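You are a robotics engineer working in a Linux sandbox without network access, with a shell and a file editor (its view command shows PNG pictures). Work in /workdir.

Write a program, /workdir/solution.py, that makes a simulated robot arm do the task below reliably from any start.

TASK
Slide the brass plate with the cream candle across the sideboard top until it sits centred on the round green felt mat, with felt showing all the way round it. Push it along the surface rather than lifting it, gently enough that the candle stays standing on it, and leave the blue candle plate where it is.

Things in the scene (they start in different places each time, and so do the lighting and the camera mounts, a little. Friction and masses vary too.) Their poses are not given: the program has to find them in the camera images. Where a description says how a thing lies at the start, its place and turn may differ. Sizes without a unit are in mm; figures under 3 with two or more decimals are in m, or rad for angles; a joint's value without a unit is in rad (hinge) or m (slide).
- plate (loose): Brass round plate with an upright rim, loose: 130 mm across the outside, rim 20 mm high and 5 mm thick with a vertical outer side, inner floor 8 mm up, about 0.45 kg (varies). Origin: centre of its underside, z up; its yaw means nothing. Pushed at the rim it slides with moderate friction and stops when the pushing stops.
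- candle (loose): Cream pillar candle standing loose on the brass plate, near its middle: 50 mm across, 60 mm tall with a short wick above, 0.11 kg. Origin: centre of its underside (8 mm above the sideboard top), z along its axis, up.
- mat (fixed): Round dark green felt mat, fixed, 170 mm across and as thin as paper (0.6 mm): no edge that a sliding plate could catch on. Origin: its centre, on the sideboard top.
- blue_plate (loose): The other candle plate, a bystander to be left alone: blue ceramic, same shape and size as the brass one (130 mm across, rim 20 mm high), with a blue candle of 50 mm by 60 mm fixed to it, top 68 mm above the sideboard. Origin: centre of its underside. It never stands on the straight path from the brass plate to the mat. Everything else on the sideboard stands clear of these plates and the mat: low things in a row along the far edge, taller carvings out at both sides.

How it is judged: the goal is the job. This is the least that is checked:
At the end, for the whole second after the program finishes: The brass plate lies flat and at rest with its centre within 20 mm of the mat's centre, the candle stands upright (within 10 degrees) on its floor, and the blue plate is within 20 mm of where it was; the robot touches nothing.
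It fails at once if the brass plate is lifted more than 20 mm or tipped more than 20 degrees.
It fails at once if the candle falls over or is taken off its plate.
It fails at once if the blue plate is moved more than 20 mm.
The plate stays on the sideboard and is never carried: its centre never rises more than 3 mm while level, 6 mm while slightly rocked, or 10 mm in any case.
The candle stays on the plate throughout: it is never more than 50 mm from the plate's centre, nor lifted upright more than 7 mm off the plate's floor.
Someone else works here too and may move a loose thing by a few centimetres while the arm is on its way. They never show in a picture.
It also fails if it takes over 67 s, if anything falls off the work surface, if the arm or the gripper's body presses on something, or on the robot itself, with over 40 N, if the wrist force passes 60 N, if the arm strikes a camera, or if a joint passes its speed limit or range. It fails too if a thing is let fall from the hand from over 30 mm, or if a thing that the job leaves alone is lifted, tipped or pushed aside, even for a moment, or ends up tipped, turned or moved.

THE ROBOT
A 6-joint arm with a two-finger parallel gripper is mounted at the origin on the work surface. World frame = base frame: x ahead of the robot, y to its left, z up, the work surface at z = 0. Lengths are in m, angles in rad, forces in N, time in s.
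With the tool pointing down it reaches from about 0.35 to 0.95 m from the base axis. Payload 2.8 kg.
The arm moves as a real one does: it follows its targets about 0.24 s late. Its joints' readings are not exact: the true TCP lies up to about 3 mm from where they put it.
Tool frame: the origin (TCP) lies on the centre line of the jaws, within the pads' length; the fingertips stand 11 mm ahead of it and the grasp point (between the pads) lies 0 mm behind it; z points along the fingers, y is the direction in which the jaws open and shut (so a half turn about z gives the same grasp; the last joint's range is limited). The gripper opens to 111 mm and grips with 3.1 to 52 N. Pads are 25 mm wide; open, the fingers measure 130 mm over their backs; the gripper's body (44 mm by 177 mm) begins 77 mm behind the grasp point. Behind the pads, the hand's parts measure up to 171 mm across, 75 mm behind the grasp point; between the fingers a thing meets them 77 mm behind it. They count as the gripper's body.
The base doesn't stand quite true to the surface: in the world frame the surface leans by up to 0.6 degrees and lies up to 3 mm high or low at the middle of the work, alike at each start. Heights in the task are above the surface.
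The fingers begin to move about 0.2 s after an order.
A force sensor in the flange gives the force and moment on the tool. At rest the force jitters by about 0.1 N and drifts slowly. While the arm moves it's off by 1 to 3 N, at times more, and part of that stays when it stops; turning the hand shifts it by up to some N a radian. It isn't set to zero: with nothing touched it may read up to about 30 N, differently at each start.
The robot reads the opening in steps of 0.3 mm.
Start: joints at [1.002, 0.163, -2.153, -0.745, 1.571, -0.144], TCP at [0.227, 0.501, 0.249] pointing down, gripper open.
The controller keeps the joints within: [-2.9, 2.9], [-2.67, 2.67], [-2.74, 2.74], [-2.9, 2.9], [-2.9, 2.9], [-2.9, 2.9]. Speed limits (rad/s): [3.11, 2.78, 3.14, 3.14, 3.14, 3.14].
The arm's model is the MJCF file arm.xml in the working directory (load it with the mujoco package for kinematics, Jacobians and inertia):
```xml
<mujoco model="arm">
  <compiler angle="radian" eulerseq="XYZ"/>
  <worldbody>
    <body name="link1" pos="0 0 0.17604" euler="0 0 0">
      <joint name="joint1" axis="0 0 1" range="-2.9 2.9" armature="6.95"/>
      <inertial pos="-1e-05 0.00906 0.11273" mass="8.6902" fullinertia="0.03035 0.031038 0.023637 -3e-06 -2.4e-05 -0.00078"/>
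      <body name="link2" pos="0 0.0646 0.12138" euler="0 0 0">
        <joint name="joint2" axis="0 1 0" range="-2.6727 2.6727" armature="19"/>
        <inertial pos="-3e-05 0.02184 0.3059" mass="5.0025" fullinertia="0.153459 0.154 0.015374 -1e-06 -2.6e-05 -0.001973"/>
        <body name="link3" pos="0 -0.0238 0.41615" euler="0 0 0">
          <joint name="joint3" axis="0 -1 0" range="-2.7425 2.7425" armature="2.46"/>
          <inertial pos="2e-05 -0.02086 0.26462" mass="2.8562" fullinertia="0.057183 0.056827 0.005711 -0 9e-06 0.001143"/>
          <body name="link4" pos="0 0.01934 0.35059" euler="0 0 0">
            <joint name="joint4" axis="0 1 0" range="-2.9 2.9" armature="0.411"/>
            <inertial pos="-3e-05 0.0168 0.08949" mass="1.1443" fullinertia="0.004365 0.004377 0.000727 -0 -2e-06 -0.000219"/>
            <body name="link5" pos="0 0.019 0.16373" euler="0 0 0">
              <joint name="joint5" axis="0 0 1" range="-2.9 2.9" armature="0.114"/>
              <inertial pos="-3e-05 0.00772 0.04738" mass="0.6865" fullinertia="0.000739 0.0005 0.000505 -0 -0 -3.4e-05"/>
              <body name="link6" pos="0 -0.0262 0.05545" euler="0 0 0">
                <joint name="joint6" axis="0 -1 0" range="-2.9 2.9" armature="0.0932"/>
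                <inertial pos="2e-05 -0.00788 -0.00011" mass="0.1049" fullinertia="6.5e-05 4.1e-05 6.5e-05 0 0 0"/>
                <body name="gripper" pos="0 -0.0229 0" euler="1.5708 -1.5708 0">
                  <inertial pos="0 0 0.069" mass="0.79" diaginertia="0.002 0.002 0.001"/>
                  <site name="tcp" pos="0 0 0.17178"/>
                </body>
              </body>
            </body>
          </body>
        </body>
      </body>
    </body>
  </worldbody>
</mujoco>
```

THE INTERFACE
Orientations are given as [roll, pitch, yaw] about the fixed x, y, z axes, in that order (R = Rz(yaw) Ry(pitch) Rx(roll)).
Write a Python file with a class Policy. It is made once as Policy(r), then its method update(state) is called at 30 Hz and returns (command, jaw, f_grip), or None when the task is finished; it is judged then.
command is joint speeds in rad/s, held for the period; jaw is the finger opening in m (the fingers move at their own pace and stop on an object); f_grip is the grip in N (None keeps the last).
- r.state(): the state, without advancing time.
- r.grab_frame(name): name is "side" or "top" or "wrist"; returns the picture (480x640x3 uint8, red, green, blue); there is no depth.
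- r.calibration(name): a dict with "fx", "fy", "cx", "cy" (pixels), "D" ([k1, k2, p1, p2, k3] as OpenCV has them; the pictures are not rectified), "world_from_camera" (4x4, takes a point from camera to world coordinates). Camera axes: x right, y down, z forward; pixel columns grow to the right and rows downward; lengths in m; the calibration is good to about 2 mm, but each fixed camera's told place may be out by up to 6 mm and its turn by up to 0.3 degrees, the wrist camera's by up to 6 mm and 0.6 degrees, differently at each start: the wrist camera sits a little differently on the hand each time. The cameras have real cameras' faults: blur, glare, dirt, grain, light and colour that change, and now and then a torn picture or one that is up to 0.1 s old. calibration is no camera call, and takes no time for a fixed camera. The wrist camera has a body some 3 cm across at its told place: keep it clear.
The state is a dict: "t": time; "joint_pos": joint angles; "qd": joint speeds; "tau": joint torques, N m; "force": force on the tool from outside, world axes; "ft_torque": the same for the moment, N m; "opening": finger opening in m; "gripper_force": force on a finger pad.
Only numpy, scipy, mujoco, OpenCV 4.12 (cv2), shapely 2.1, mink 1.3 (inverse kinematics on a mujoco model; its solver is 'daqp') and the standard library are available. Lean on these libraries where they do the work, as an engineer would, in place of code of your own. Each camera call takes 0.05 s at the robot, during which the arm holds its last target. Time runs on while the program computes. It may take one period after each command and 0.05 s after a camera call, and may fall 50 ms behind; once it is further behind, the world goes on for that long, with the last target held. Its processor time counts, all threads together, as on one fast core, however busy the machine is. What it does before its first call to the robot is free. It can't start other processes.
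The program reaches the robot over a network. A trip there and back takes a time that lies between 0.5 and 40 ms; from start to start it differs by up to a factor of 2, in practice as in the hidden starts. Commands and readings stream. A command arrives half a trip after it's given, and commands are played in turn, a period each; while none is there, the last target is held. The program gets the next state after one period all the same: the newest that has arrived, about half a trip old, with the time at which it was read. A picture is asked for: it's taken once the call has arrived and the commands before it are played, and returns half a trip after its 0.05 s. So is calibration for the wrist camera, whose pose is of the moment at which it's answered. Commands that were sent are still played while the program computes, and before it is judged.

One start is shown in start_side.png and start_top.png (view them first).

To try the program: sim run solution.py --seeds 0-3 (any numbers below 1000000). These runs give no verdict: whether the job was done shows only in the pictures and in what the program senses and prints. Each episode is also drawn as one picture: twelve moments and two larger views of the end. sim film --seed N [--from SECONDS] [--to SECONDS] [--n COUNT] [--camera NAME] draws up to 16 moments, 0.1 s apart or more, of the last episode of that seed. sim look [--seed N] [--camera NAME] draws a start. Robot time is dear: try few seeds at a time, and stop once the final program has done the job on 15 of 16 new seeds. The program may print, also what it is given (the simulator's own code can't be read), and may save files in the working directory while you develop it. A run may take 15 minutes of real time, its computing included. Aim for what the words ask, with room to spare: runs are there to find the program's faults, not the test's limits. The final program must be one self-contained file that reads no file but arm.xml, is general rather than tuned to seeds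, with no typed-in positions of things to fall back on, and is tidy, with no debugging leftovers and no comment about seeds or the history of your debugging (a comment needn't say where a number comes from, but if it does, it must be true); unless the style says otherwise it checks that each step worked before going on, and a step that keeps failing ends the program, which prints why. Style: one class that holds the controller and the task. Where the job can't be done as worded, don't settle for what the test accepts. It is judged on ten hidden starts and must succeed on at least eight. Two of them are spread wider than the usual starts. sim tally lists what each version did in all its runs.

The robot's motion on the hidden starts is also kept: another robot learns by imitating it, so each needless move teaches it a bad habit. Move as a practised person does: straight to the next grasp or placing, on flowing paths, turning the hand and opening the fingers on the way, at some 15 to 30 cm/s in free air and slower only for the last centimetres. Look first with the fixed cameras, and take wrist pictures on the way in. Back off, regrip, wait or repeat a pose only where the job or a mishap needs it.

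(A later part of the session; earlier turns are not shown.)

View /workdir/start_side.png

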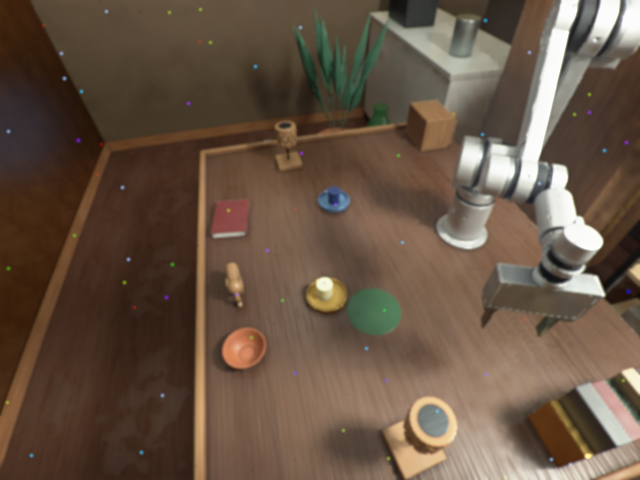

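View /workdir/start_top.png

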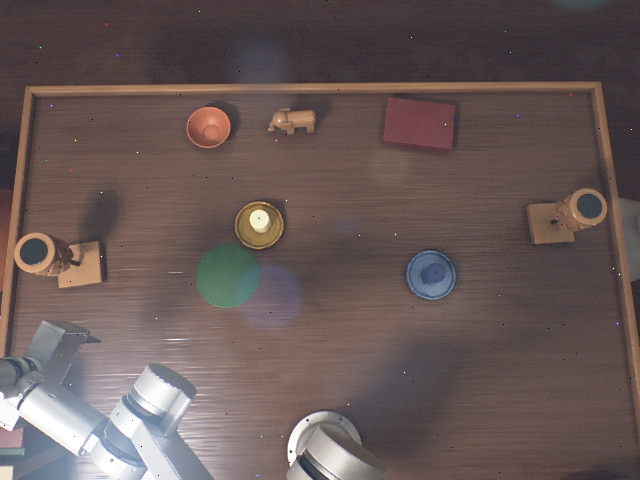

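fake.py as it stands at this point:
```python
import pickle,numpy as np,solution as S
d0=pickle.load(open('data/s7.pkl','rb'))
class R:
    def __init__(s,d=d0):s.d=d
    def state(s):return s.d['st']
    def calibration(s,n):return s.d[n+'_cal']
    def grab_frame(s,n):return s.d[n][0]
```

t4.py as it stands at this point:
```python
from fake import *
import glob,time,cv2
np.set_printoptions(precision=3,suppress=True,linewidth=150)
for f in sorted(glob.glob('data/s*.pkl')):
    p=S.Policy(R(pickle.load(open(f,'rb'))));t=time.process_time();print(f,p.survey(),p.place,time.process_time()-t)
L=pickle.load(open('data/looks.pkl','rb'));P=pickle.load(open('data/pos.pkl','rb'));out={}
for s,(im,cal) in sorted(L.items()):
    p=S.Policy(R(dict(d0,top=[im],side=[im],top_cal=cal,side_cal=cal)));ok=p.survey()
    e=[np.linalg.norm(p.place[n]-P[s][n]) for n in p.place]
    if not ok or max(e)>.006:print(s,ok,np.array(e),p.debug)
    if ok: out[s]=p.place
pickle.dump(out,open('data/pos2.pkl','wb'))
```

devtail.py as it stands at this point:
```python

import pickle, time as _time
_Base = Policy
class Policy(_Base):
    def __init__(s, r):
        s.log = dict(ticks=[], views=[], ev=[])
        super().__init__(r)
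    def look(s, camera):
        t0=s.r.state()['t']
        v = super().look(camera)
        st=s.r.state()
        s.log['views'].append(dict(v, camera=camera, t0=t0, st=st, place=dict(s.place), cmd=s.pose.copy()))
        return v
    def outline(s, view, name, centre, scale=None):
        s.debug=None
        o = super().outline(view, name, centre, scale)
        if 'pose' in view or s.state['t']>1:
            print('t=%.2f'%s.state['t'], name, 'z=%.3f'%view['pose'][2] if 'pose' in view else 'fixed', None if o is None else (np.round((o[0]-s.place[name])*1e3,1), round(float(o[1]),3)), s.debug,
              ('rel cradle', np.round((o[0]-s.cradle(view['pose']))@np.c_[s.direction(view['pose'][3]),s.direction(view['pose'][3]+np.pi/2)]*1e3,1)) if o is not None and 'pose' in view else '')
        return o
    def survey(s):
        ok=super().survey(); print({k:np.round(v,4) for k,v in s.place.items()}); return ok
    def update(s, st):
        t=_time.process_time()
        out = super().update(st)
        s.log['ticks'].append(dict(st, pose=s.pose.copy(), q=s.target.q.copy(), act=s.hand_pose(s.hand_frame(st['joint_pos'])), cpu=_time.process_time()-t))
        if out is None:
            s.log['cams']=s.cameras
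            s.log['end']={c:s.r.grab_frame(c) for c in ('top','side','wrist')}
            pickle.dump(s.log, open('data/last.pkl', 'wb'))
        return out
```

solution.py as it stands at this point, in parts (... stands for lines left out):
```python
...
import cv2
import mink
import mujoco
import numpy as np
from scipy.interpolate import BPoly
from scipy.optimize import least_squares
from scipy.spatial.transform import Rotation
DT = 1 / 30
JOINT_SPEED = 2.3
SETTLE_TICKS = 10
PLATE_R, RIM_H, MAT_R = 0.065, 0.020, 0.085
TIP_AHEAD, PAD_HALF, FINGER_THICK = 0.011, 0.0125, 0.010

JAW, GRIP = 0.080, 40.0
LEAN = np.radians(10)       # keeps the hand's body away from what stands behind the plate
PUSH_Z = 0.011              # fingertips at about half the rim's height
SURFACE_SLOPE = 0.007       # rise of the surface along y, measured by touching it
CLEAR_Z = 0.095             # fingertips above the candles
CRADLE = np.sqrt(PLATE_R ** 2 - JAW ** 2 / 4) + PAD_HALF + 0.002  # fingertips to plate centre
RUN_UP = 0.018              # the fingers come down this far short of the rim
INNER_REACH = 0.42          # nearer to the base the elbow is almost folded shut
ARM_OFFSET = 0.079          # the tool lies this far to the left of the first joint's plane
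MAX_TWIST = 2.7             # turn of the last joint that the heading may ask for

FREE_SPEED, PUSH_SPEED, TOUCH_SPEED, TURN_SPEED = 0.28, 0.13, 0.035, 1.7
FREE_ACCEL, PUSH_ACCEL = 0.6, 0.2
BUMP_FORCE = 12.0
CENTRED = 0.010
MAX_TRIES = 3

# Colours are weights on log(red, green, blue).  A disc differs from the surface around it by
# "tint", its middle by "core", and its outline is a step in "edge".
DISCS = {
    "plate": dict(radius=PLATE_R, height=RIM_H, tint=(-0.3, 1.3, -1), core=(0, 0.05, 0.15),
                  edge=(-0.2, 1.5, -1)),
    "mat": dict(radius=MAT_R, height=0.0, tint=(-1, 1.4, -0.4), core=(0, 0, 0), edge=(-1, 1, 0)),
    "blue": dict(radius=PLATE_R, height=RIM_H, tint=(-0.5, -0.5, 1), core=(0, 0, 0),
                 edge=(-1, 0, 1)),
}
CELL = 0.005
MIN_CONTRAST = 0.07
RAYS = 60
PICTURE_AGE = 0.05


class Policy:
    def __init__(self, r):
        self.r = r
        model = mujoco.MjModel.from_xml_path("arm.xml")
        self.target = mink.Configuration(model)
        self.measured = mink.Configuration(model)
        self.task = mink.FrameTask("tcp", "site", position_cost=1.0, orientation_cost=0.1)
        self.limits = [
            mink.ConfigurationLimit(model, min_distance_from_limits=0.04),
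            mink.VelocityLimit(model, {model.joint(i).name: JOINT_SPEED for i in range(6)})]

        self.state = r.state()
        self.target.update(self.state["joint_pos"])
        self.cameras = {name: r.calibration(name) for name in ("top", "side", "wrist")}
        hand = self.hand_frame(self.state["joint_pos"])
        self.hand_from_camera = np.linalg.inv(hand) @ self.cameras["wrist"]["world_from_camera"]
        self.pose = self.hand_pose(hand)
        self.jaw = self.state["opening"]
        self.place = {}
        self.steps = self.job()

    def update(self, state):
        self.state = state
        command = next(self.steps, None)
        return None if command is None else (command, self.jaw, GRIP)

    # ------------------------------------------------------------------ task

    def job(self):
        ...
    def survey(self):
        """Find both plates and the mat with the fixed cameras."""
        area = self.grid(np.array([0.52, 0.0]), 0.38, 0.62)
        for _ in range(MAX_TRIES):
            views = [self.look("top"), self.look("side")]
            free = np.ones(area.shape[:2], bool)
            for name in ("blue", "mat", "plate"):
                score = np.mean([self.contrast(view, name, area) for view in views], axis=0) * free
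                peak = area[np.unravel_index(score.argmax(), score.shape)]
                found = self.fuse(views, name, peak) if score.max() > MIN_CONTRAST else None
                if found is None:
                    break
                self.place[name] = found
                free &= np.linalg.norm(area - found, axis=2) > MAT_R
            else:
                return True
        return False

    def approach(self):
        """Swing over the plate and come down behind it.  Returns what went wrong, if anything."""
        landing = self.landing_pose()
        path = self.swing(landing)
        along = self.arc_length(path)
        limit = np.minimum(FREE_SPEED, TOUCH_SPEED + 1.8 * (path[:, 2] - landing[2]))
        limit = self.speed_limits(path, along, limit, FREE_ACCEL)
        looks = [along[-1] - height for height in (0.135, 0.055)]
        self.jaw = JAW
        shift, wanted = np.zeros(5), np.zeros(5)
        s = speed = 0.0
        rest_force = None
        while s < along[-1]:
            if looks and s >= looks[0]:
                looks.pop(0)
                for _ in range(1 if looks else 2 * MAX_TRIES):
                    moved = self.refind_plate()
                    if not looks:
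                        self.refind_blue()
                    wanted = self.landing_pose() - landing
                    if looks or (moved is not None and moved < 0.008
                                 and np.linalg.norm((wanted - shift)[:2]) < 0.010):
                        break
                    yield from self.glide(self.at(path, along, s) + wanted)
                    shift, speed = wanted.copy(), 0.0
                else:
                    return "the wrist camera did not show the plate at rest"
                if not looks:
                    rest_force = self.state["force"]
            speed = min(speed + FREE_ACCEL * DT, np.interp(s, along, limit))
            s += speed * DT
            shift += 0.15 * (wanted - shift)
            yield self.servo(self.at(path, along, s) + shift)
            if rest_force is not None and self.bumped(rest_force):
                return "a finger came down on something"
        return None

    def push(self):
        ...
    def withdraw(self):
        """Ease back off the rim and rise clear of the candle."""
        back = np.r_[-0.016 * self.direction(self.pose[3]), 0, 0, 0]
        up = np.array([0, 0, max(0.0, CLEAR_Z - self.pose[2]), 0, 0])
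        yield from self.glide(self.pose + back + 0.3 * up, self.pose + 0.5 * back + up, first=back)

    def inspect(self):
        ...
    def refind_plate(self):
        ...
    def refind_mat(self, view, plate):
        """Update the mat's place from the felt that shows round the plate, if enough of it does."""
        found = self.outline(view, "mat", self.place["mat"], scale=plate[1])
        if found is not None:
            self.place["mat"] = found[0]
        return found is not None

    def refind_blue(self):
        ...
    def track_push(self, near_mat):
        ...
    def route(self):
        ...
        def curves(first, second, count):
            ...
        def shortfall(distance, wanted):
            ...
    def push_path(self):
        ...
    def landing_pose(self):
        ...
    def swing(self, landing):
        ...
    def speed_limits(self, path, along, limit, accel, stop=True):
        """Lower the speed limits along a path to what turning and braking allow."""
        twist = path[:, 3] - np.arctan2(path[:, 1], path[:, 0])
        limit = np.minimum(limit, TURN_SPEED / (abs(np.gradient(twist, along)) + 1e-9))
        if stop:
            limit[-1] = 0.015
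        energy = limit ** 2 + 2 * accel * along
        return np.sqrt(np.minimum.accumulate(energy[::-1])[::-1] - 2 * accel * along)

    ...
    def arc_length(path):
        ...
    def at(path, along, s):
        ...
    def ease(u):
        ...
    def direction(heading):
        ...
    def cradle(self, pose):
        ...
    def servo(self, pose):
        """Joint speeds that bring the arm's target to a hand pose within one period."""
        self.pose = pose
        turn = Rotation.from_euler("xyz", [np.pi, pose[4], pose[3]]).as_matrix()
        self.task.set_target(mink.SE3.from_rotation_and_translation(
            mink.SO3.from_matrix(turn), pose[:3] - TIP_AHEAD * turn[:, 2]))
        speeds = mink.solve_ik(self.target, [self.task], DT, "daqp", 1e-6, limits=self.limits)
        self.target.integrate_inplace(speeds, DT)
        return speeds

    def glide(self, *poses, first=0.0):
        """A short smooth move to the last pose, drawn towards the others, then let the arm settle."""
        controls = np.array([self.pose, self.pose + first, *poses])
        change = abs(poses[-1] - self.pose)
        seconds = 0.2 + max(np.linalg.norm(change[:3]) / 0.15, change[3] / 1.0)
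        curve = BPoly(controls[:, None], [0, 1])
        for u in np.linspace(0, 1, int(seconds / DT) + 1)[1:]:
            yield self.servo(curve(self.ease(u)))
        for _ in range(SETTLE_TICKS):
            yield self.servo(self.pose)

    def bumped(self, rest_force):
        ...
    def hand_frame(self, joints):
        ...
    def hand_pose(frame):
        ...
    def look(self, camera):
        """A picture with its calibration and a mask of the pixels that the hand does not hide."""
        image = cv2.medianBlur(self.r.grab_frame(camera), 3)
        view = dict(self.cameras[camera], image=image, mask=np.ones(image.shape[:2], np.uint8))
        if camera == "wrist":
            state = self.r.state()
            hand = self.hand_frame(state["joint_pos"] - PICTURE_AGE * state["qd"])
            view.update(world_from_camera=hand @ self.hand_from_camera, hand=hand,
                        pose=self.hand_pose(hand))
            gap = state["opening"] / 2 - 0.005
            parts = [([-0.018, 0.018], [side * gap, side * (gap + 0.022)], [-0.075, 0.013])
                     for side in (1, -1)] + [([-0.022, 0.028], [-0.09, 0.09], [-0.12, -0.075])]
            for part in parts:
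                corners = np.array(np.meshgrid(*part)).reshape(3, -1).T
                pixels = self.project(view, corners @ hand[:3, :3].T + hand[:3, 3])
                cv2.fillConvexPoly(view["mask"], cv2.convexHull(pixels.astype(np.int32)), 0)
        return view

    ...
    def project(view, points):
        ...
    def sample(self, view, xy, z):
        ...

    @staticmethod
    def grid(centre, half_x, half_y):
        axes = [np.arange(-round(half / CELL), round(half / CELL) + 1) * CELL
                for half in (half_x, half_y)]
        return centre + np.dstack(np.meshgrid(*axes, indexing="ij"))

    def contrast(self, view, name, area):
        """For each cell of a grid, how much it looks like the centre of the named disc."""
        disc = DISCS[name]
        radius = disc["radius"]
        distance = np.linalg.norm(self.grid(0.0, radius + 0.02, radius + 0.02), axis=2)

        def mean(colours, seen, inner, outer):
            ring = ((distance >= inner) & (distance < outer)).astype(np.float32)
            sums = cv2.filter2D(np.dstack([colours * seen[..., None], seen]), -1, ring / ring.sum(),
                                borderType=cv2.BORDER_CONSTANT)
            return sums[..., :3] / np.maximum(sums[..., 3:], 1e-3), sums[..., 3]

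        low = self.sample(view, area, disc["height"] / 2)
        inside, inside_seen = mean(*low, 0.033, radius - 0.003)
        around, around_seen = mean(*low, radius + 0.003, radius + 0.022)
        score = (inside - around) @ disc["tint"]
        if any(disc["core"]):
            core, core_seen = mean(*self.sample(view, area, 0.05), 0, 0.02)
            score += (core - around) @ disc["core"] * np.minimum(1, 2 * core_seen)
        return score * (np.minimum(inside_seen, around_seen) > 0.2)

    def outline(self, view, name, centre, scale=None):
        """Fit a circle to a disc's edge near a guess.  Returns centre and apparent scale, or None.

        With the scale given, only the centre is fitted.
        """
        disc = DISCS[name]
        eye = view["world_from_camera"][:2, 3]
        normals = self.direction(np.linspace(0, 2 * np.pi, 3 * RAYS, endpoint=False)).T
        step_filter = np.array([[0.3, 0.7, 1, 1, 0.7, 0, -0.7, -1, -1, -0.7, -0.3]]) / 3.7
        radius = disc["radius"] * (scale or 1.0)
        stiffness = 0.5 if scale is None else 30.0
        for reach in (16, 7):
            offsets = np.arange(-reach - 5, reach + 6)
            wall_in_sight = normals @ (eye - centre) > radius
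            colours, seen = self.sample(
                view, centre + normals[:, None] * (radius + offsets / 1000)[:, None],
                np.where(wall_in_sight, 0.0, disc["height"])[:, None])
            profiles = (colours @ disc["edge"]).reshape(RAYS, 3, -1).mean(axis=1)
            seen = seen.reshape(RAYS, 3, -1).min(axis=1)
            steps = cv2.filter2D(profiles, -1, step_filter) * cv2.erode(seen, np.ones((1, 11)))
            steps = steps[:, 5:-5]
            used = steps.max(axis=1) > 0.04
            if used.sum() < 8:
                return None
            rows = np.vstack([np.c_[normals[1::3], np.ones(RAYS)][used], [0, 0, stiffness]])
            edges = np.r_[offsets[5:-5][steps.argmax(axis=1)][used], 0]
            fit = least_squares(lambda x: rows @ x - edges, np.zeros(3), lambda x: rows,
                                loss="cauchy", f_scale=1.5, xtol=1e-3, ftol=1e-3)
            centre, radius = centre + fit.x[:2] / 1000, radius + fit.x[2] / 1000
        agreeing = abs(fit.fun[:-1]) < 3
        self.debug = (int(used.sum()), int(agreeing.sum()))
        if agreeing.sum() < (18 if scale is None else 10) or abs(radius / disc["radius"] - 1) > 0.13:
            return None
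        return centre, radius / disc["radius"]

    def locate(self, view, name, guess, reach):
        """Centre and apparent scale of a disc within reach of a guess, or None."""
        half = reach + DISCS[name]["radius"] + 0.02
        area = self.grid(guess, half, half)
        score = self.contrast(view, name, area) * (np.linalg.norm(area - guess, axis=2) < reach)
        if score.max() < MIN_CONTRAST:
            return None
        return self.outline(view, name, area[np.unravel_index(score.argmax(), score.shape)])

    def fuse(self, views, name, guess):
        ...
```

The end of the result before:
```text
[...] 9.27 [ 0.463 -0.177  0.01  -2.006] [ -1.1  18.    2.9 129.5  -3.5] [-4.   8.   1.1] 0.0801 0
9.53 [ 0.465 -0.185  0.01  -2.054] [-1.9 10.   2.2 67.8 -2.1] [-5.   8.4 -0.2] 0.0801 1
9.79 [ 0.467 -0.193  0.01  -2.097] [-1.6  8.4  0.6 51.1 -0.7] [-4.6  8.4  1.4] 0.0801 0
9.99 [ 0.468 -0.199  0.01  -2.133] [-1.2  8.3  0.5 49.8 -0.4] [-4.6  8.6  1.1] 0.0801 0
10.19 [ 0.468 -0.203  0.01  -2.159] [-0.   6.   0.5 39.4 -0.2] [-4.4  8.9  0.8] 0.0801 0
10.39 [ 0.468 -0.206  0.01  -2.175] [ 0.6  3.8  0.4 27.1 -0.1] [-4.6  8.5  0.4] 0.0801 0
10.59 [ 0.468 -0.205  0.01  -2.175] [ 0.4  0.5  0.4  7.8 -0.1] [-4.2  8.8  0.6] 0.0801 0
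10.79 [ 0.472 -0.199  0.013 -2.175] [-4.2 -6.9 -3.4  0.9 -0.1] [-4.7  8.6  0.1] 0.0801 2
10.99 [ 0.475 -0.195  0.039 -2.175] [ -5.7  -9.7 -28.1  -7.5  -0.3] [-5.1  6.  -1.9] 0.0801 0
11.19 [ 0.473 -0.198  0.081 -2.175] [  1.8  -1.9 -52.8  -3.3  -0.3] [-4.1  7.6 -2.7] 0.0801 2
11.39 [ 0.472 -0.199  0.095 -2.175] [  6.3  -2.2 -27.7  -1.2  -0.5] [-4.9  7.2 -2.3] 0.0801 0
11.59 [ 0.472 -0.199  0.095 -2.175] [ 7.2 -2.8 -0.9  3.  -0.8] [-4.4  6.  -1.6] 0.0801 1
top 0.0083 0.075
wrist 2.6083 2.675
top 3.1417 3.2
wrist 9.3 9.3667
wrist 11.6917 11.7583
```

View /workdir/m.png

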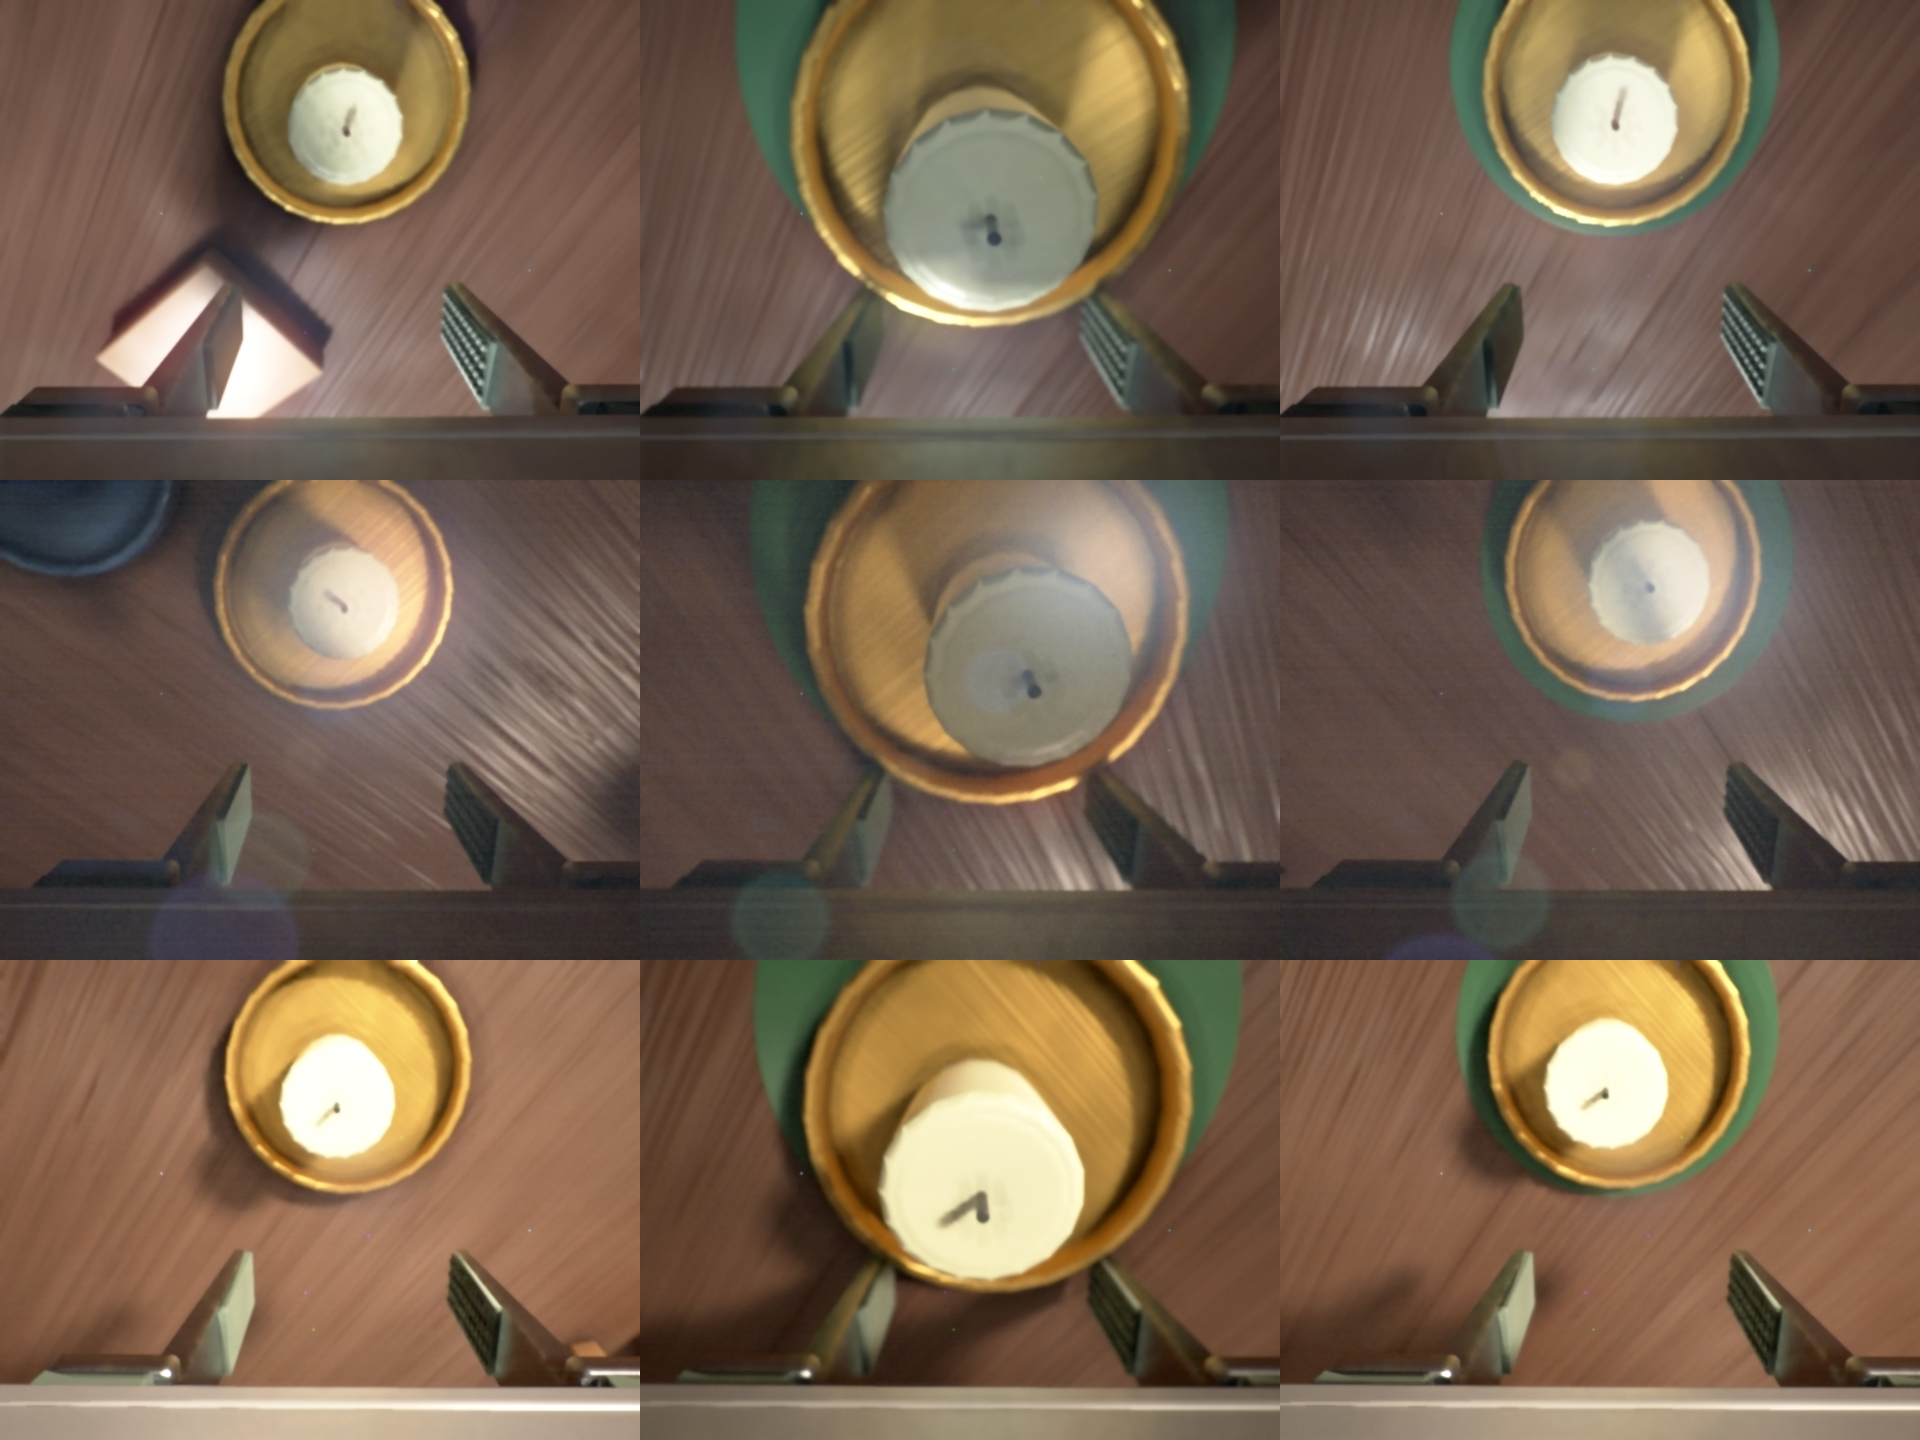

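```bash
cd /workdir; python - <<'E'
s=open('solution.py').read()
def rep(a,b):
    global s
    assert s.count(a)==1,a
    s=s.replace(a,b)
rep("PAD_HALF + 0.002  # fingertips to plate centre","0.010  # from the fingertips to the plate's centre")
rep("orientation_cost=0.1","orientation_cost=0.03")
rep("edge=(-0.2, 1.5, -1)","edge=(0.4, 0.8, -0.9)")
rep('''# Colours are weights on log(red, green, blue).  A disc differs from the surface around it by
# "tint", its middle by "core", and its outline is a step in "edge".''','''# Colours are weights on log(red, green, blue).  "tint" tells a disc from everything else on the
# sideboard, "edge" from whatever it lies on, and "core" is how its middle stands out.''')
rep('self.contrast(view, name, area) for view in views], axis=0) * free','self.contrast(view, name, area, "tint") for view in views], axis=0)\n                score *= free')
rep("def contrast(self, view, name, area):","def contrast(self, view, name, area, colour):")
rep('@ disc["tint"]','@ disc[colour]')
rep('''score = self.contrast(view, name, area) * (np.linalg.norm(area - guess, axis=2) < reach)''','''score = self.contrast(view, name, area, "edge")
        score *= np.linalg.norm(area - guess, axis=2) < reach''')
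rep('''        found = self.outline(view, "mat", self.place["mat"], scale=plate[1])
''','''        centre, scale = plate
        rim = centre + (PLATE_R * scale + 0.001) * self.direction(np.linspace(0, 2 * np.pi, 36)).T
        self.hide(view, np.c_[rim, np.full(len(rim), RIM_H)])
        height = view["world_from_camera"][2, 3]
        scale = height / (RIM_H + (height - RIM_H) / scale)
        found = self.outline(view, "mat", self.place["mat"], scale)
''')
rep('''                pixels = self.project(view, corners @ hand[:3, :3].T + hand[:3, 3])
                cv2.fillConvexPoly(view["mask"], cv2.convexHull(pixels.astype(np.int32)), 0)
        return view
''','''                self.hide(view, corners @ hand[:3, :3].T + hand[:3, 3])
        return view

    def hide(self, view, corners):
        """Mask out the pixels behind a convex body."""
        pixels = self.project(view, corners).astype(np.int32)
        cv2.fillConvexPoly(view["mask"], cv2.convexHull(pixels), 0)
''')
rep('''        command = next(self.steps, None)
''','''        command = next(self.steps, None)
        if self.out_of_reach:
            print("Stopped: the arm cannot take the pose that the job needs.")
            return None
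''')
rep('''        self.place = {}
''','''        self.place = {}
        self.out_of_reach = False
''')
rep('''        self.target.integrate_inplace(speeds, DT)
''','''        self.target.integrate_inplace(speeds, DT)
        error = self.task.compute_error(self.target)
        self.out_of_reach = np.linalg.norm(error[:3]) > 0.01 or np.linalg.norm(error[3:]) > 0.25
''')
rep('''                    wanted = self.landing_pose() - landing
''','''                    wanted = self.landing_pose() - landing
                    if abs(wanted[3]) > MAX_REAIM:
                        return "the plate has to be pushed from another side"
''')
rep("            shift += 0.15 * (wanted - shift)\n","""            step = wanted - shift
            shift += step * min(0.15, 0.12 * DT / (np.linalg.norm(step[:2]) + 1e-9),
                                0.5 * DT / (abs(step[3]) + 1e-9))
""")
rep("MAX_TRIES = 3","MAX_REAIM = 0.6             # largest change of heading made on the way down\nMAX_TRIES = 3")
rep('''        back = np.r_[-0.016 * self.direction(self.pose[3]), 0, 0, 0]
        up = np.array([0, 0, max(0.0, CLEAR_Z - self.pose[2]), 0, 0])
        yield from self.glide(self.pose + back + 0.3 * up, self.pose + 0.5 * back + up, first=back)
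''','''        here = np.r_[self.hand_pose(self.hand_frame(self.state["joint_pos"]))[:3], self.pose[3:]]
        back = np.r_[-0.016 * self.direction(here[3]), 0, 0, 0]
        up = np.array([0, 0, max(0.0, CLEAR_Z - here[2]), 0, 0])
        yield from self.glide(here + back, here + back + 0.3 * up, here + 0.5 * back + up)
''')
rep("def glide(self, *poses, first=0.0):","def glide(self, *poses):")
rep("[self.pose, self.pose + first, *poses]","[self.pose, *poses]")
rep('''        if stop:
''','''        tangent = np.gradient(path[:, :3], along, axis=0)
        bend = np.linalg.norm(np.gradient(tangent, along, axis=0), axis=1)
        limit = np.minimum(limit, np.maximum(TOUCH_SPEED, np.sqrt(1.0 / (bend + 1e-9))))
        if stop:
''')
rep("what turning and braking allow","what turning, bends and braking allow")
open('solution.py','w').write(s)
d=open('devtail.py').read()
d=d.replace("        return v\n","        if st['t']>9.5 and 'pose' in v: pickle.dump(s.log, open('data/last.pkl', 'wb'))\n        return v\n".replace("if st['t']>9.5 and 'pose' in v","if 'pose' in v and v['pose'][2]>.05 and len(s.log['views'])>8")).replace("dict(v, camera","dict(v, mask=v['mask'].copy(), camera")
open('devtail.py','w').write(d)
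E
cat > t6.py <<'E'
from fake import *
import sys
np.set_printoptions(precision=1,suppress=True,linewidth=170)
for s in sys.argv[1:]:
    d=pickle.load(open(f'data/run{s}.pkl','rb'));p=S.Policy(R())
    for v in d['views']:
        if 'pose' not in v:continue
        p.place=dict(v['place']);c=p.cradle(v['pose']);B=np.c_[p.direction(v['pose'][3]),p.direction(v['pose'][3]+np.pi/2)]*1e3
        pl=p.locate(v,'plate',c if v['cmd'][2]<.03 or v['cmd'][2]==.095 else p.place['plate'],.05);o=f"{s} z={v['pose'][2]:.3f} {(pl[0]-c)@B} {pl[1]:.3f} {p.debug}"
        if np.linalg.norm(pl[0]-p.place['mat'])<.08:
            ok=p.refind_mat(v,pl);last=d['ticks'][-1]
            fin=p.cradle([k for k in d['ticks'] if k['pose'][2]<.0125+.007*k['pose'][1] and k['pose'][2]<.0111+.007*k['pose'][1]][-1]['pose'])
            rel=p.place['mat']-pl[0]
            o+=f" mat {ok} {p.debug} rel {rel@B} predicted final miss {(rel-(fin-c)*(v['pose'][2]<.05))@B}"
        print(o)
E
python t6.py 7 122 11; python t4.py | tail -n +12; python t5.py
```

```text
7 z=0.202 [ 8.3 -5.8] 1.011 (51, 50)
7 z=0.108 [ 4.4 -2.7] 1.002 (46, 46)
7 z=0.014 [-0.   0.5] 1.008 (36, 34)
7 z=0.016 [0.7 1. ] 0.996 (37, 35) mat False (9, 9) rel [46.5 -3. ] predicted final miss [ 9.3 -3.7]
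7 z=0.012 [5.4 0.2] 0.995 (36, 34) mat True (15, 12) rel [14.   0.1] predicted final miss [-0.4  0.3]
7 z=0.091 [15.  1.] 1.004 (43, 43) mat True (39, 38) rel [5.1 0.5] predicted final miss [5.1 0.5]
122 z=0.195 [-23.7  38.1] 0.996 (60, 60)
122 z=0.108 [-1.4  2.4] 0.981 (50, 49)
122 z=0.013 [ 0.1 -3.5] 0.984 (36, 36)
122 z=0.012 [-0.7 -2.3] 0.960 (38, 36) mat True (13, 11) rel [30.6  0.8] predicted final miss [-4.9 -2.9]
122 z=0.011 [ 5.  -0.2] 0.962 (38, 37) mat True (17, 15) rel [16.2  2.6] predicted final miss [-4.1 -2.2]
122 z=0.095 [13.9 -3.4] 0.976 (45, 44) mat True (41, 41) rel [-1.9 -2.9] predicted final miss [-1.9 -2.9]
11 z=0.184 [-67.1 -12. ] 0.995 (60, 60)
11 z=0.104 [-1.3 -4.2] 0.990 (50, 49)
11 z=0.012 [-3.1 -2.3] 0.989 (36, 35)
11 z=0.013 [-3.6 -2.6] 0.997 (37, 35) mat True (10, 10) rel [42.2 -3.6] predicted final miss [2.8 0.5]
11 z=0.014 [ 4.5 -0. ] 0.998 (40, 38) mat True (16, 14) rel [20.  -0.8] predicted final miss [ 5. -0.]
11 z=0.095 [15.  3.] 1.002 (45, 44) mat True (40, 39) rel [ 5.4 -0. ] predicted final miss [ 5.4 -0. ]
23 True [0.    0.    0.038] (60, 46)
71 True [0.    0.    0.007] (60, 53)
86 True [0.    0.677 0.81 ] (60, 39)
156 True [0.007 0.    0.   ] (60, 60)
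184 True [0.    0.039 0.004] (60, 37)
seed tA tP vmax amax q3 q6 ikerr blue end lowoff 0.0019606709999990812
[13.     2.467  3.233  0.649  1.222  2.323  1.416  0.153  0.159  0.    10.838]
[116.5     3.708   5.211   1.36   18.371   2.552   2.345   0.695   0.284   0.     13.891]
[220.      5.033   7.3     2.29   73.832   2.703   2.86    2.743   0.548   0.     18.371]
[220.  92.  50.  47.  47.  20.  20.  85. 135.  77. 170.]
[ 13.  34.  17. 108. 142. 118. 102.  96. 164.  13. 115.]
```

```bash
cd /workdir; python - <<'E'
s=open('t5.py').read()
s=s.replace("            Q.append(","            p.state=dict(p.state,joint_pos=p.target.q.copy());Q.append(")
open('t5.py','w').write(s)
E
python t5.py
cat > t7.py <<'E'
from fake import *
import cv2
I=[]
for s in (7,122,11,3):
    d=pickle.load(open(f'data/run{s}.pkl','rb'));p=S.Policy(R());row=[]
    for v in [v for v in d['views'] if 'pose' in v][-2:]:
        p.place=dict(v['place']);pl=p.locate(v,'plate',p.cradle(v['pose']),.05);p.refind_mat(v,pl)
        n=p.direction(v['pose'][3]+np.linspace(0,2*np.pi,720)).T
        for c,r,z in((pl[0],.065,.02),(p.place['mat'],.085,0)):
            xy=c+n[None]*(r+np.linspace(-.012,.012,97))[:,None,None]
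            col,seen=p.sample(v,xy,z);im=((np.exp(col)-25)*(.6+.4*seen[...,None])).clip(0,255).astype('u1');im[48,::6]=255;row.append(im)
    I.append(np.vstack(row))
cv2.imwrite('m.png',np.vstack([np.hstack(I[:2]),np.hstack(I[2:])])[...,::-1])
E
python t7.py
```

View /workdir/m.png

```text
seed tA tP vmax amax q3 q6 ikerr blue end lowoff 0.0016304599999976688
[13.     2.467  3.233  0.649  4.448  2.153  1.138  0.108  0.159  0.    10.838]
[116.5     3.708   5.211   1.313   7.771   2.456   2.075   0.208   0.284   0.     13.891]
[220.      5.033   7.3     1.956  23.492   2.703   2.735   0.857   0.548   0.     18.371]
[220.  92.  50. 195. 195.  54. 164. 195. 135.  77. 170.]
[ 13.  34.  17. 108. 110. 124. 176. 108. 164.  13. 115.]
```

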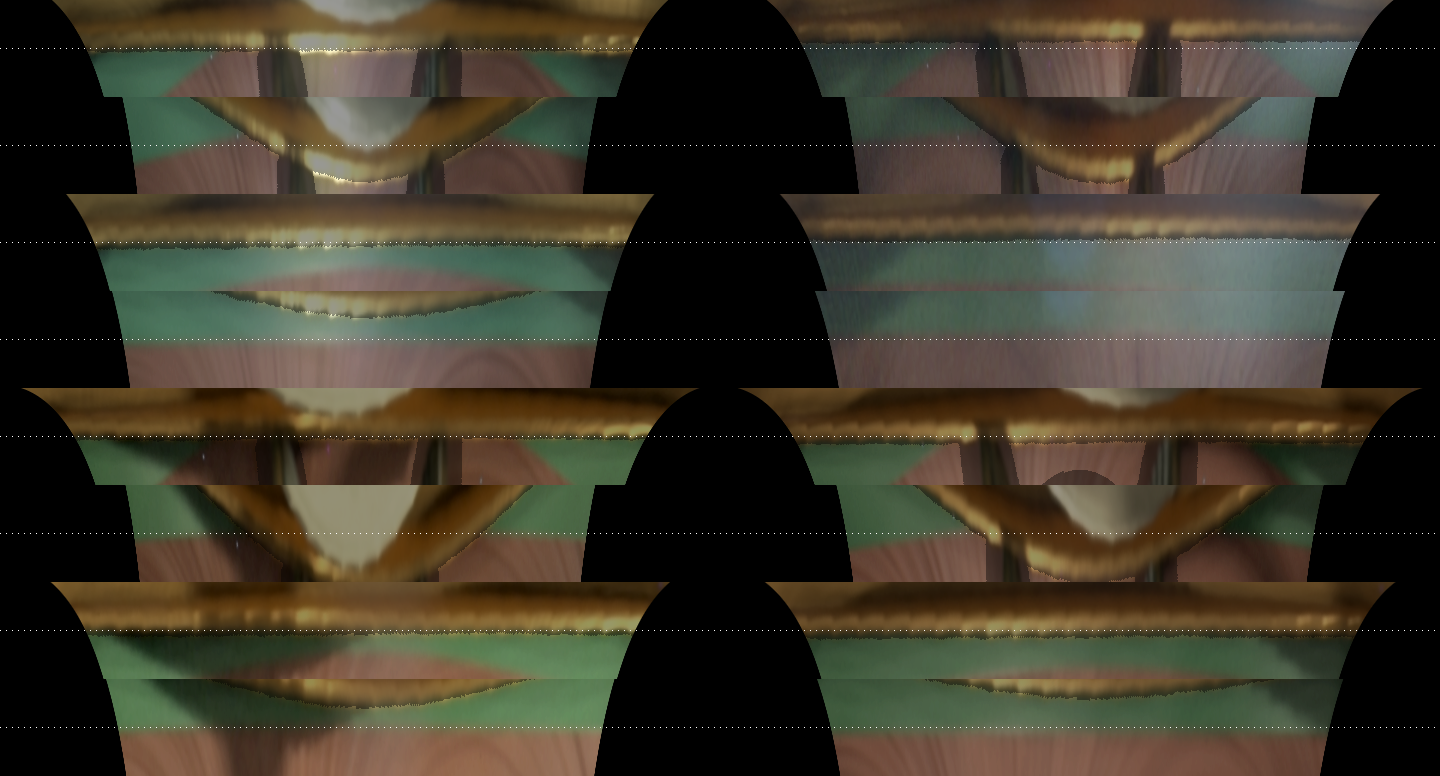

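```bash
cd /workdir; python - <<'E'
s=open('solution.py').read()
a=s.index('        disc = DISCS[name]\n        eye');b=s.index('    def locate(self')
s=s[:a]+'''        disc = DISCS[name]
        radius = disc["radius"] * (scale or 1.0)
        for reach in (0.016, 0.006):
            normals, edges = self.edge_points(view, disc, centre, radius, reach)
            if len(edges) < MIN_RAYS // 3:
                return None
            rows = normals if scale else np.c_[normals, np.ones(len(edges))]
            fit = least_squares(lambda x: rows @ x - edges * 1000, np.zeros(rows.shape[1]),
                                lambda x: rows, loss="soft_l1", f_scale=0.5, ftol=1e-4)
            centre, radius = centre + fit.x[:2] / 1000, radius + fit.x[2:].sum() / 1000
        agreeing = (abs(fit.fun) < 2.5).sum()
        self.debug = (len(edges), int(agreeing))
        enough = MIN_RAYS // 3 if scale else MIN_RAYS
        if agreeing < max(enough, 0.55 * len(edges)) or abs(radius / disc["radius"] - 1) > 0.13:
            return None
        return centre, radius / disc["radius"]

    def edge_points(self, view, disc, centre, radius, reach):
        """Along rays out of a circle: their directions, and how far beyond it the edge lies."""
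        eye = view["world_from_camera"][:3, 3]
        pitch = 0.0005 if eye[2] < 0.4 else 0.001
        step_filter = np.array([[0.3, 0.7, 1, 1, 0.7, 0, -0.7, -1, -1, -0.7, -0.3]]) / 3.7
        count = round(reach / pitch) + 6
        offsets = pitch * np.arange(-count, count + 1)
        normals = self.direction(np.linspace(0, 2 * np.pi, 3 * RAYS, endpoint=False)).T
        wall_in_sight = normals @ (eye[:2] - centre) > radius
        colours, seen = self.sample(view, centre + normals[:, None] * (radius + offsets)[:, None],
                                    np.where(wall_in_sight, 0.0, disc["height"])[:, None])
        profiles = (colours @ disc["edge"]).reshape(RAYS, 3, -1).mean(axis=1)
        steps = cv2.filter2D(profiles, -1, step_filter)
        seen = cv2.erode(seen.reshape(RAYS, 3, -1).min(axis=1), np.ones((1, 13)), borderValue=0)
        peaks = steps * seen * (steps >= cv2.dilate(steps, np.ones((1, 3))))
        used = peaks.max(axis=1) > MIN_STEP
        return normals[1::3][used], offsets[peaks.argmax(axis=1)][used]

'''+s[b:]
s=s.replace("MIN_CONTRAST = 0.07\nRAYS = 60","MIN_CONTRAST, MIN_STEP = 0.07, 0.04\nRAYS, MIN_RAYS = 90, 30")
open('solution.py','w').write(s)
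E
python t6.py 7 122 11 3;python t4.py 
```

```text
7 z=0.202 [ 8.2 -5.8] 1.017 (75, 75)
7 z=0.108 [ 4.4 -2.7] 1.008 (69, 69)
7 z=0.014 [0.6 0.3] 1.022 (55, 43)
7 z=0.016 [1.  0.7] 1.002 (57, 40) mat True (13, 13) rel [44.5  1.8] predicted final miss [7.3 1.1]
7 z=0.012 [6.4 0. ] 0.998 (57, 42) mat True (21, 18) rel [17.4  0.7] predicted final miss [3.  0.9]
7 z=0.091 [15.   1.1] 1.006 (65, 65) mat True (58, 58) rel [5.2 0.4] predicted final miss [5.2 0.4]
122 z=0.195 [-23.6  38.2] 0.991 (90, 90)
122 z=0.108 [-1.2  2.6] 0.978 (74, 74)
122 z=0.013 [-0.1 -3. ] 0.984 (54, 54)
122 z=0.012 [-0.5 -2.2] 0.959 (53, 53) mat True (16, 16) rel [30.9  0.6] predicted final miss [-4.6 -3. ]
122 z=0.011 [4.8 0.1] 0.960 (57, 57) mat True (23, 23) rel [17.6  2.7] predicted final miss [-2.8 -2.1]
122 z=0.095 [14.3 -3.2] 0.973 (66, 66) mat True (62, 62) rel [-2.6 -2.9] predicted final miss [-2.6 -2.9]
11 z=0.184 [-67. -12.] 1.000 (90, 90)
11 z=0.104 [-1.1 -4.2] 0.995 (74, 73)
11 z=0.012 [-3.  -2.4] 0.996 (56, 54)
11 z=0.013 [-3.4 -2.5] 1.005 (55, 54) mat True (15, 15) rel [45.9 -3.8] predicted final miss [6.4 0.4]
11 z=0.014 [4.3 0.1] 1.004 (60, 55) mat True (23, 22) rel [21.2 -0.6] predicted final miss [6.3 0.2]
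11 z=0.095 [15.1  3.1] 1.008 (68, 67) mat True (59, 59) rel [ 6.2 -0.2] predicted final miss [ 6.2 -0.2]
3 z=0.200 [15.3 -9.3] 1.018 (69, 69)
3 z=0.103 [ 0.5 -1.8] 0.978 (72, 72)
3 z=0.011 [-3.3 -0.4] 1.031 (55, 54)
3 z=0.012 [-3.6 -0.4] 1.020 (57, 54) mat True (10, 10) rel [67.6  2. ] predicted final miss [8.7 0.9]
3 z=0.012 [-3.8 -0.4] 1.017 (56, 55) mat True (22, 22) rel [19.9  2.1] predicted final miss [7.1 0.8]
3 z=0.092 [5.6 1.4] 1.015 (67, 67) mat True (61, 61) rel [2.2 0. ] predicted final miss [2.2 0. ]
data/s0.pkl True {'blue': array([0.459, 0.229]), 'mat': array([ 0.423, -0.251]), 'plate': array([0.603, 0.028])} 0.17255539600000003
data/s1.pkl True {'blue': array([0.435, 0.304]), 'mat': array([ 0.455, -0.286]), 'plate': array([0.716, 0.033])} 0.1683332150000001
data/s11.pkl True {'blue': array([ 0.39, -0.29]), 'mat': array([0.422, 0.279]), 'plate': array([0.585, 0.044])} 0.17166990700000007
data/s12.pkl True {'blue': array([0.651, 0.017]), 'mat': array([ 0.428, -0.288]), 'plate': array([0.389, 0.238])} 0.17202028800000013
data/s2.pkl True {'blue': array([ 0.639, -0.055]), 'mat': array([0.439, 0.267]), 'plate': array([ 0.459, -0.192])} 0.1712510760000001
data/s3.pkl True {'blue': array([ 0.464, -0.311]), 'mat': array([0.626, 0.025]), 'plate': array([0.462, 0.301])} 0.17278502699999976
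data/s5.pkl True {'blue': array([ 0.435, -0.315]), 'mat': array([ 0.621, -0.053]), 'plate': array([0.525, 0.241])} 0.17440996799999997
data/s6.pkl True {'blue': array([0.469, 0.277]), 'mat': array([0.629, 0.022]), 'plate': array([ 0.526, -0.348])} 0.17660383800000012
data/s7.pkl True {'blue': array([ 0.438, -0.285]), 'mat': array([0.645, 0.036]), 'plate': array([0.446, 0.395])} 0.174010977
data/s8.pkl True {'blue': array([0.43 , 0.316]), 'mat': array([ 0.631, -0.052]), 'plate': array([ 0.503, -0.14 ])} 0.1794956700000001
data/s9.pkl True {'blue': array([0.483, 0.268]), 'mat': array([ 0.458, -0.256]), 'plate': array([ 0.718, -0.097])} 0.18253128100000016
23 True [0.    0.    0.039] (81, 69)
71 True [0.    0.    0.007] (90, 85)
86 True [0.    0.677 0.81 ] (82, 60)
156 True [0.006 0.    0.   ] (90, 90)
184 True [0.    0.039 0.004] (89, 57)
```

```bash
cd /workdir; cp solution.py v2.py; sed -i 's/for reach in (0.016, 0.006):/for reach, loss in ((0.016, "soft_l1"), (0.006, "cauchy")):/; s/loss="soft_l1", f_scale=0.5/loss=loss, f_scale=1.0/' solution.py; python t6.py 7 122 11 3 | grep mat; cp solution.py v3.py; sed -i 's/rows = normals if scale else np.c_/rows = np.c_/' solution.py; echo;python t6.py 7 122 11 3 | grep mat
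```

```text
7 z=0.016 [1.5 1.9] 0.984 (57, 37) mat True (13, 12) rel [39.4  0.7] predicted final miss [2.2 0. ]
7 z=0.012 [ 5.6 -0.3] 1.007 (57, 39) mat True (19, 19) rel [20.3  1.2] predicted final miss [5.9 1.4]
7 z=0.091 [15.   1.1] 1.006 (65, 65) mat True (58, 58) rel [5.1 0.3] predicted final miss [5.1 0.3]
122 z=0.012 [-0.5 -2.2] 0.959 (53, 53) mat True (17, 17) rel [30.6  0.6] predicted final miss [-4.9 -3. ]
122 z=0.011 [4.8 0.1] 0.959 (56, 56) mat True (24, 24) rel [17.9  2.9] predicted final miss [-2.4 -1.9]
122 z=0.095 [14.3 -3.2] 0.973 (66, 66) mat True (62, 62) rel [-2.6 -2.9] predicted final miss [-2.6 -2.9]
11 z=0.013 [-3.4 -2.5] 1.005 (56, 53) mat True (15, 15) rel [45.5 -3.7] predicted final miss [6.1 0.4]
11 z=0.014 [4.2 0.1] 1.005 (60, 55) mat True (23, 22) rel [22.  -0.6] predicted final miss [7.1 0.2]
11 z=0.095 [15.2  3. ] 1.009 (68, 67) mat True (59, 59) rel [ 6.2 -0.1] predicted final miss [ 6.2 -0.1]
3 z=0.012 [-3.6 -0.4] 1.020 (57, 54) mat True (10, 10) rel [67.7  2. ] predicted final miss [8.8 0.9]
3 z=0.012 [-3.8 -0.4] 1.017 (56, 54) mat True (22, 22) rel [19.8  2. ] predicted final miss [7.  0.7]
3 z=0.092 [5.6 1.4] 1.015 (67, 67) mat True (61, 61) rel [ 2.3 -0. ] predicted final miss [ 2.3 -0. ]

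7 z=0.016 [1.5 1.9] 0.984 (57, 37) mat True (13, 13) rel [48.1  0.7] predicted final miss [11.  0.]
7 z=0.012 [ 5.6 -0.3] 1.007 (57, 39) mat True (20, 20) rel [22.3  1.2] predicted final miss [7.9 1.4]
7 z=0.091 [15.   1.1] 1.006 (65, 65) mat True (58, 58) rel [5.7 0.4] predicted final miss [5.7 0.4]
122 z=0.012 [-0.5 -2.2] 0.959 (53, 53) mat True (17, 17) rel [33.7  0.6] predicted final miss [-1.8 -3.1]
122 z=0.011 [4.8 0.1] 0.959 (56, 56) mat True (23, 23) rel [19.   2.3] predicted final miss [-1.3 -2.5]
122 z=0.095 [14.3 -3.2] 0.973 (66, 66) mat True (62, 62) rel [-1.5 -2.9] predicted final miss [-1.5 -2.9]
11 z=0.013 [-3.4 -2.5] 1.005 (56, 53) mat True (14, 14) rel [48.2 -3.7] predicted final miss [8.8 0.5]
11 z=0.014 [4.2 0.1] 1.005 (60, 55) mat True (23, 22) rel [22.2 -0.6] predicted final miss [7.2 0.1]
11 z=0.095 [15.2  3. ] 1.009 (68, 67) mat True (59, 59) rel [ 6.  -0.1] predicted final miss [ 6.  -0.1]
3 z=0.012 [-3.6 -0.4] 1.020 (57, 54) mat False (57, 54) rel [69.8 -0.8] predicted final miss [10.9 -1.9]
3 z=0.012 [-3.8 -0.4] 1.017 (56, 54) mat True (22, 22) rel [20.3  1.8] predicted final miss [7.5 0.6]
3 z=0.092 [5.6 1.4] 1.015 (67, 67) mat True (61, 61) rel [ 2.6 -0.1] predicted final miss [ 2.6 -0.1]
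```

```bash
cd /workdir; cp v3.py solution.py; python - <<'E'
s=open('solution.py').read()
a=s.index('    def outline(');b=s.index('    def edge_points')
s=s[:a]+'''    def outline(self, view, name, centre, scale=1.0, min_rays=RAYS // 3):
        """Fit a circle to a disc's edge near a guess.  Returns centre and apparent scale, or None."""
        disc = DISCS[name]
        radius = expected = disc["radius"] * scale
        for reach, loss in ((0.016, "soft_l1"), (0.006, "cauchy")):
            normals, edges = self.edge_points(view, disc, centre, radius, reach)
            if len(edges) < min_rays:
                return None
            rows = np.vstack([np.c_[normals, np.ones(len(edges))], [0, 0, 1]])
            wanted = np.append(edges, expected - radius) * 1000
            fit = least_squares(lambda x: rows @ x - wanted, np.zeros(3), lambda x: rows,
                                loss=loss, ftol=1e-4)
            centre, radius = centre + fit.x[:2] / 1000, radius + fit.x[2] / 1000
        agreeing = (abs(fit.fun[:-1]) < 2.5).sum()
        self.debug = (len(edges), int(agreeing))
        if agreeing < max(min_rays, 0.55 * len(edges)) or abs(radius / expected - 1) > 0.13:
            return None
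        return centre, radius / disc["radius"]

'''+s[b:]
s=s.replace("RAYS, MIN_RAYS = 90, 30","RAYS = 90").replace('self.place["mat"], scale)','self.place["mat"], scale, min_rays=12)')
s=s.replace('''        return normals[1::3][used], offsets[peaks.argmax(axis=1)][used]''','''        strong = peaks > 0.6 * peaks.max(axis=1, keepdims=True)
        outermost = np.where(strong, offsets, -np.inf).max(axis=1)
        return normals[1::3][used], outermost[used]''')
open('solution.py','w').write(s)
d=open('devtail.py').read()
d=d.replace("centre, scale=None):","centre, *a, **k):").replace("centre, scale)","centre, *a, **k)")
open('devtail.py','w').write(d)
E
python t6.py 7 122 11 3; python t4.py | tail -n +12
```

```text
7 z=0.202 [ 8.3 -5.9] 1.017 (75, 75)
7 z=0.108 [ 4.3 -2.7] 1.008 (69, 69)
7 z=0.014 [0.6 0. ] 1.025 (55, 45)
7 z=0.016 [0.3 0.4] 1.010 (56, 46) mat True (12, 12) rel [48.6  2.2] predicted final miss [11.4  1.5]
7 z=0.012 [ 5.4 -0.3] 1.006 (56, 47) mat True (20, 20) rel [21.9  1. ] predicted final miss [7.5 1.2]
7 z=0.091 [15.   1.1] 1.005 (65, 65) mat True (58, 58) rel [5.7 0.4] predicted final miss [5.7 0.4]
122 z=0.195 [-23.6  38.2] 0.991 (90, 90)
122 z=0.108 [-1.2  2.6] 0.978 (74, 74)
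122 z=0.013 [-0.  -3.1] 0.985 (54, 54)
122 z=0.012 [-0.5 -2.2] 0.960 (53, 53) mat True (17, 17) rel [33.5  0.6] predicted final miss [-2.  -3.1]
122 z=0.011 [4.8 0.1] 0.960 (56, 56) mat True (23, 23) rel [19.1  2.4] predicted final miss [-1.3 -2.4]
122 z=0.095 [14.3 -3.2] 0.973 (66, 66) mat True (62, 62) rel [-1.6 -3. ] predicted final miss [-1.6 -3. ]
11 z=0.184 [-66.9 -12. ] 1.001 (90, 90)
11 z=0.104 [-1.1 -4.3] 0.995 (75, 73)
11 z=0.012 [-3.1 -2.4] 0.996 (55, 53)
11 z=0.013 [-3.4 -2.5] 1.005 (56, 53) mat True (14, 14) rel [47.6 -3.7] predicted final miss [8.1 0.4]
11 z=0.014 [4.2 0.1] 1.005 (60, 55) mat True (23, 22) rel [22.3 -0.6] predicted final miss [7.4 0.1]
11 z=0.095 [15.1  3. ] 1.009 (68, 67) mat True (59, 59) rel [ 6.1 -0.1] predicted final miss [ 6.1 -0.1]
3 z=0.200 [15.3 -9.3] 1.018 (69, 69)
3 z=0.103 [ 0.5 -1.8] 0.978 (73, 73)
3 z=0.011 [-3.3 -0.4] 1.031 (55, 54)
3 z=0.012 [-3.6 -0.4] 1.020 (57, 54) mat False (57, 54) rel [69.8 -0.8] predicted final miss [10.9 -1.9]
3 z=0.012 [-3.8 -0.4] 1.017 (56, 54) mat True (22, 22) rel [20.5  1.8] predicted final miss [7.7 0.5]
3 z=0.092 [5.6 1.4] 1.014 (67, 67) mat True (61, 61) rel [ 2.6 -0.1] predicted final miss [ 2.6 -0.1]
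23 True [0.    0.    0.038] (89, 55)
34 True [0.    0.    0.006] (90, 81)
71 True [0.    0.    0.007] (89, 86)
76 False [] (82, 35)
86 True [0.    0.677 0.809] (85, 55)
156 True [0.006 0.    0.   ] (90, 90)
184 True [0.    0.039 0.005] (86, 59)
193 True [0.006 0.    0.   ] (90, 90)
```

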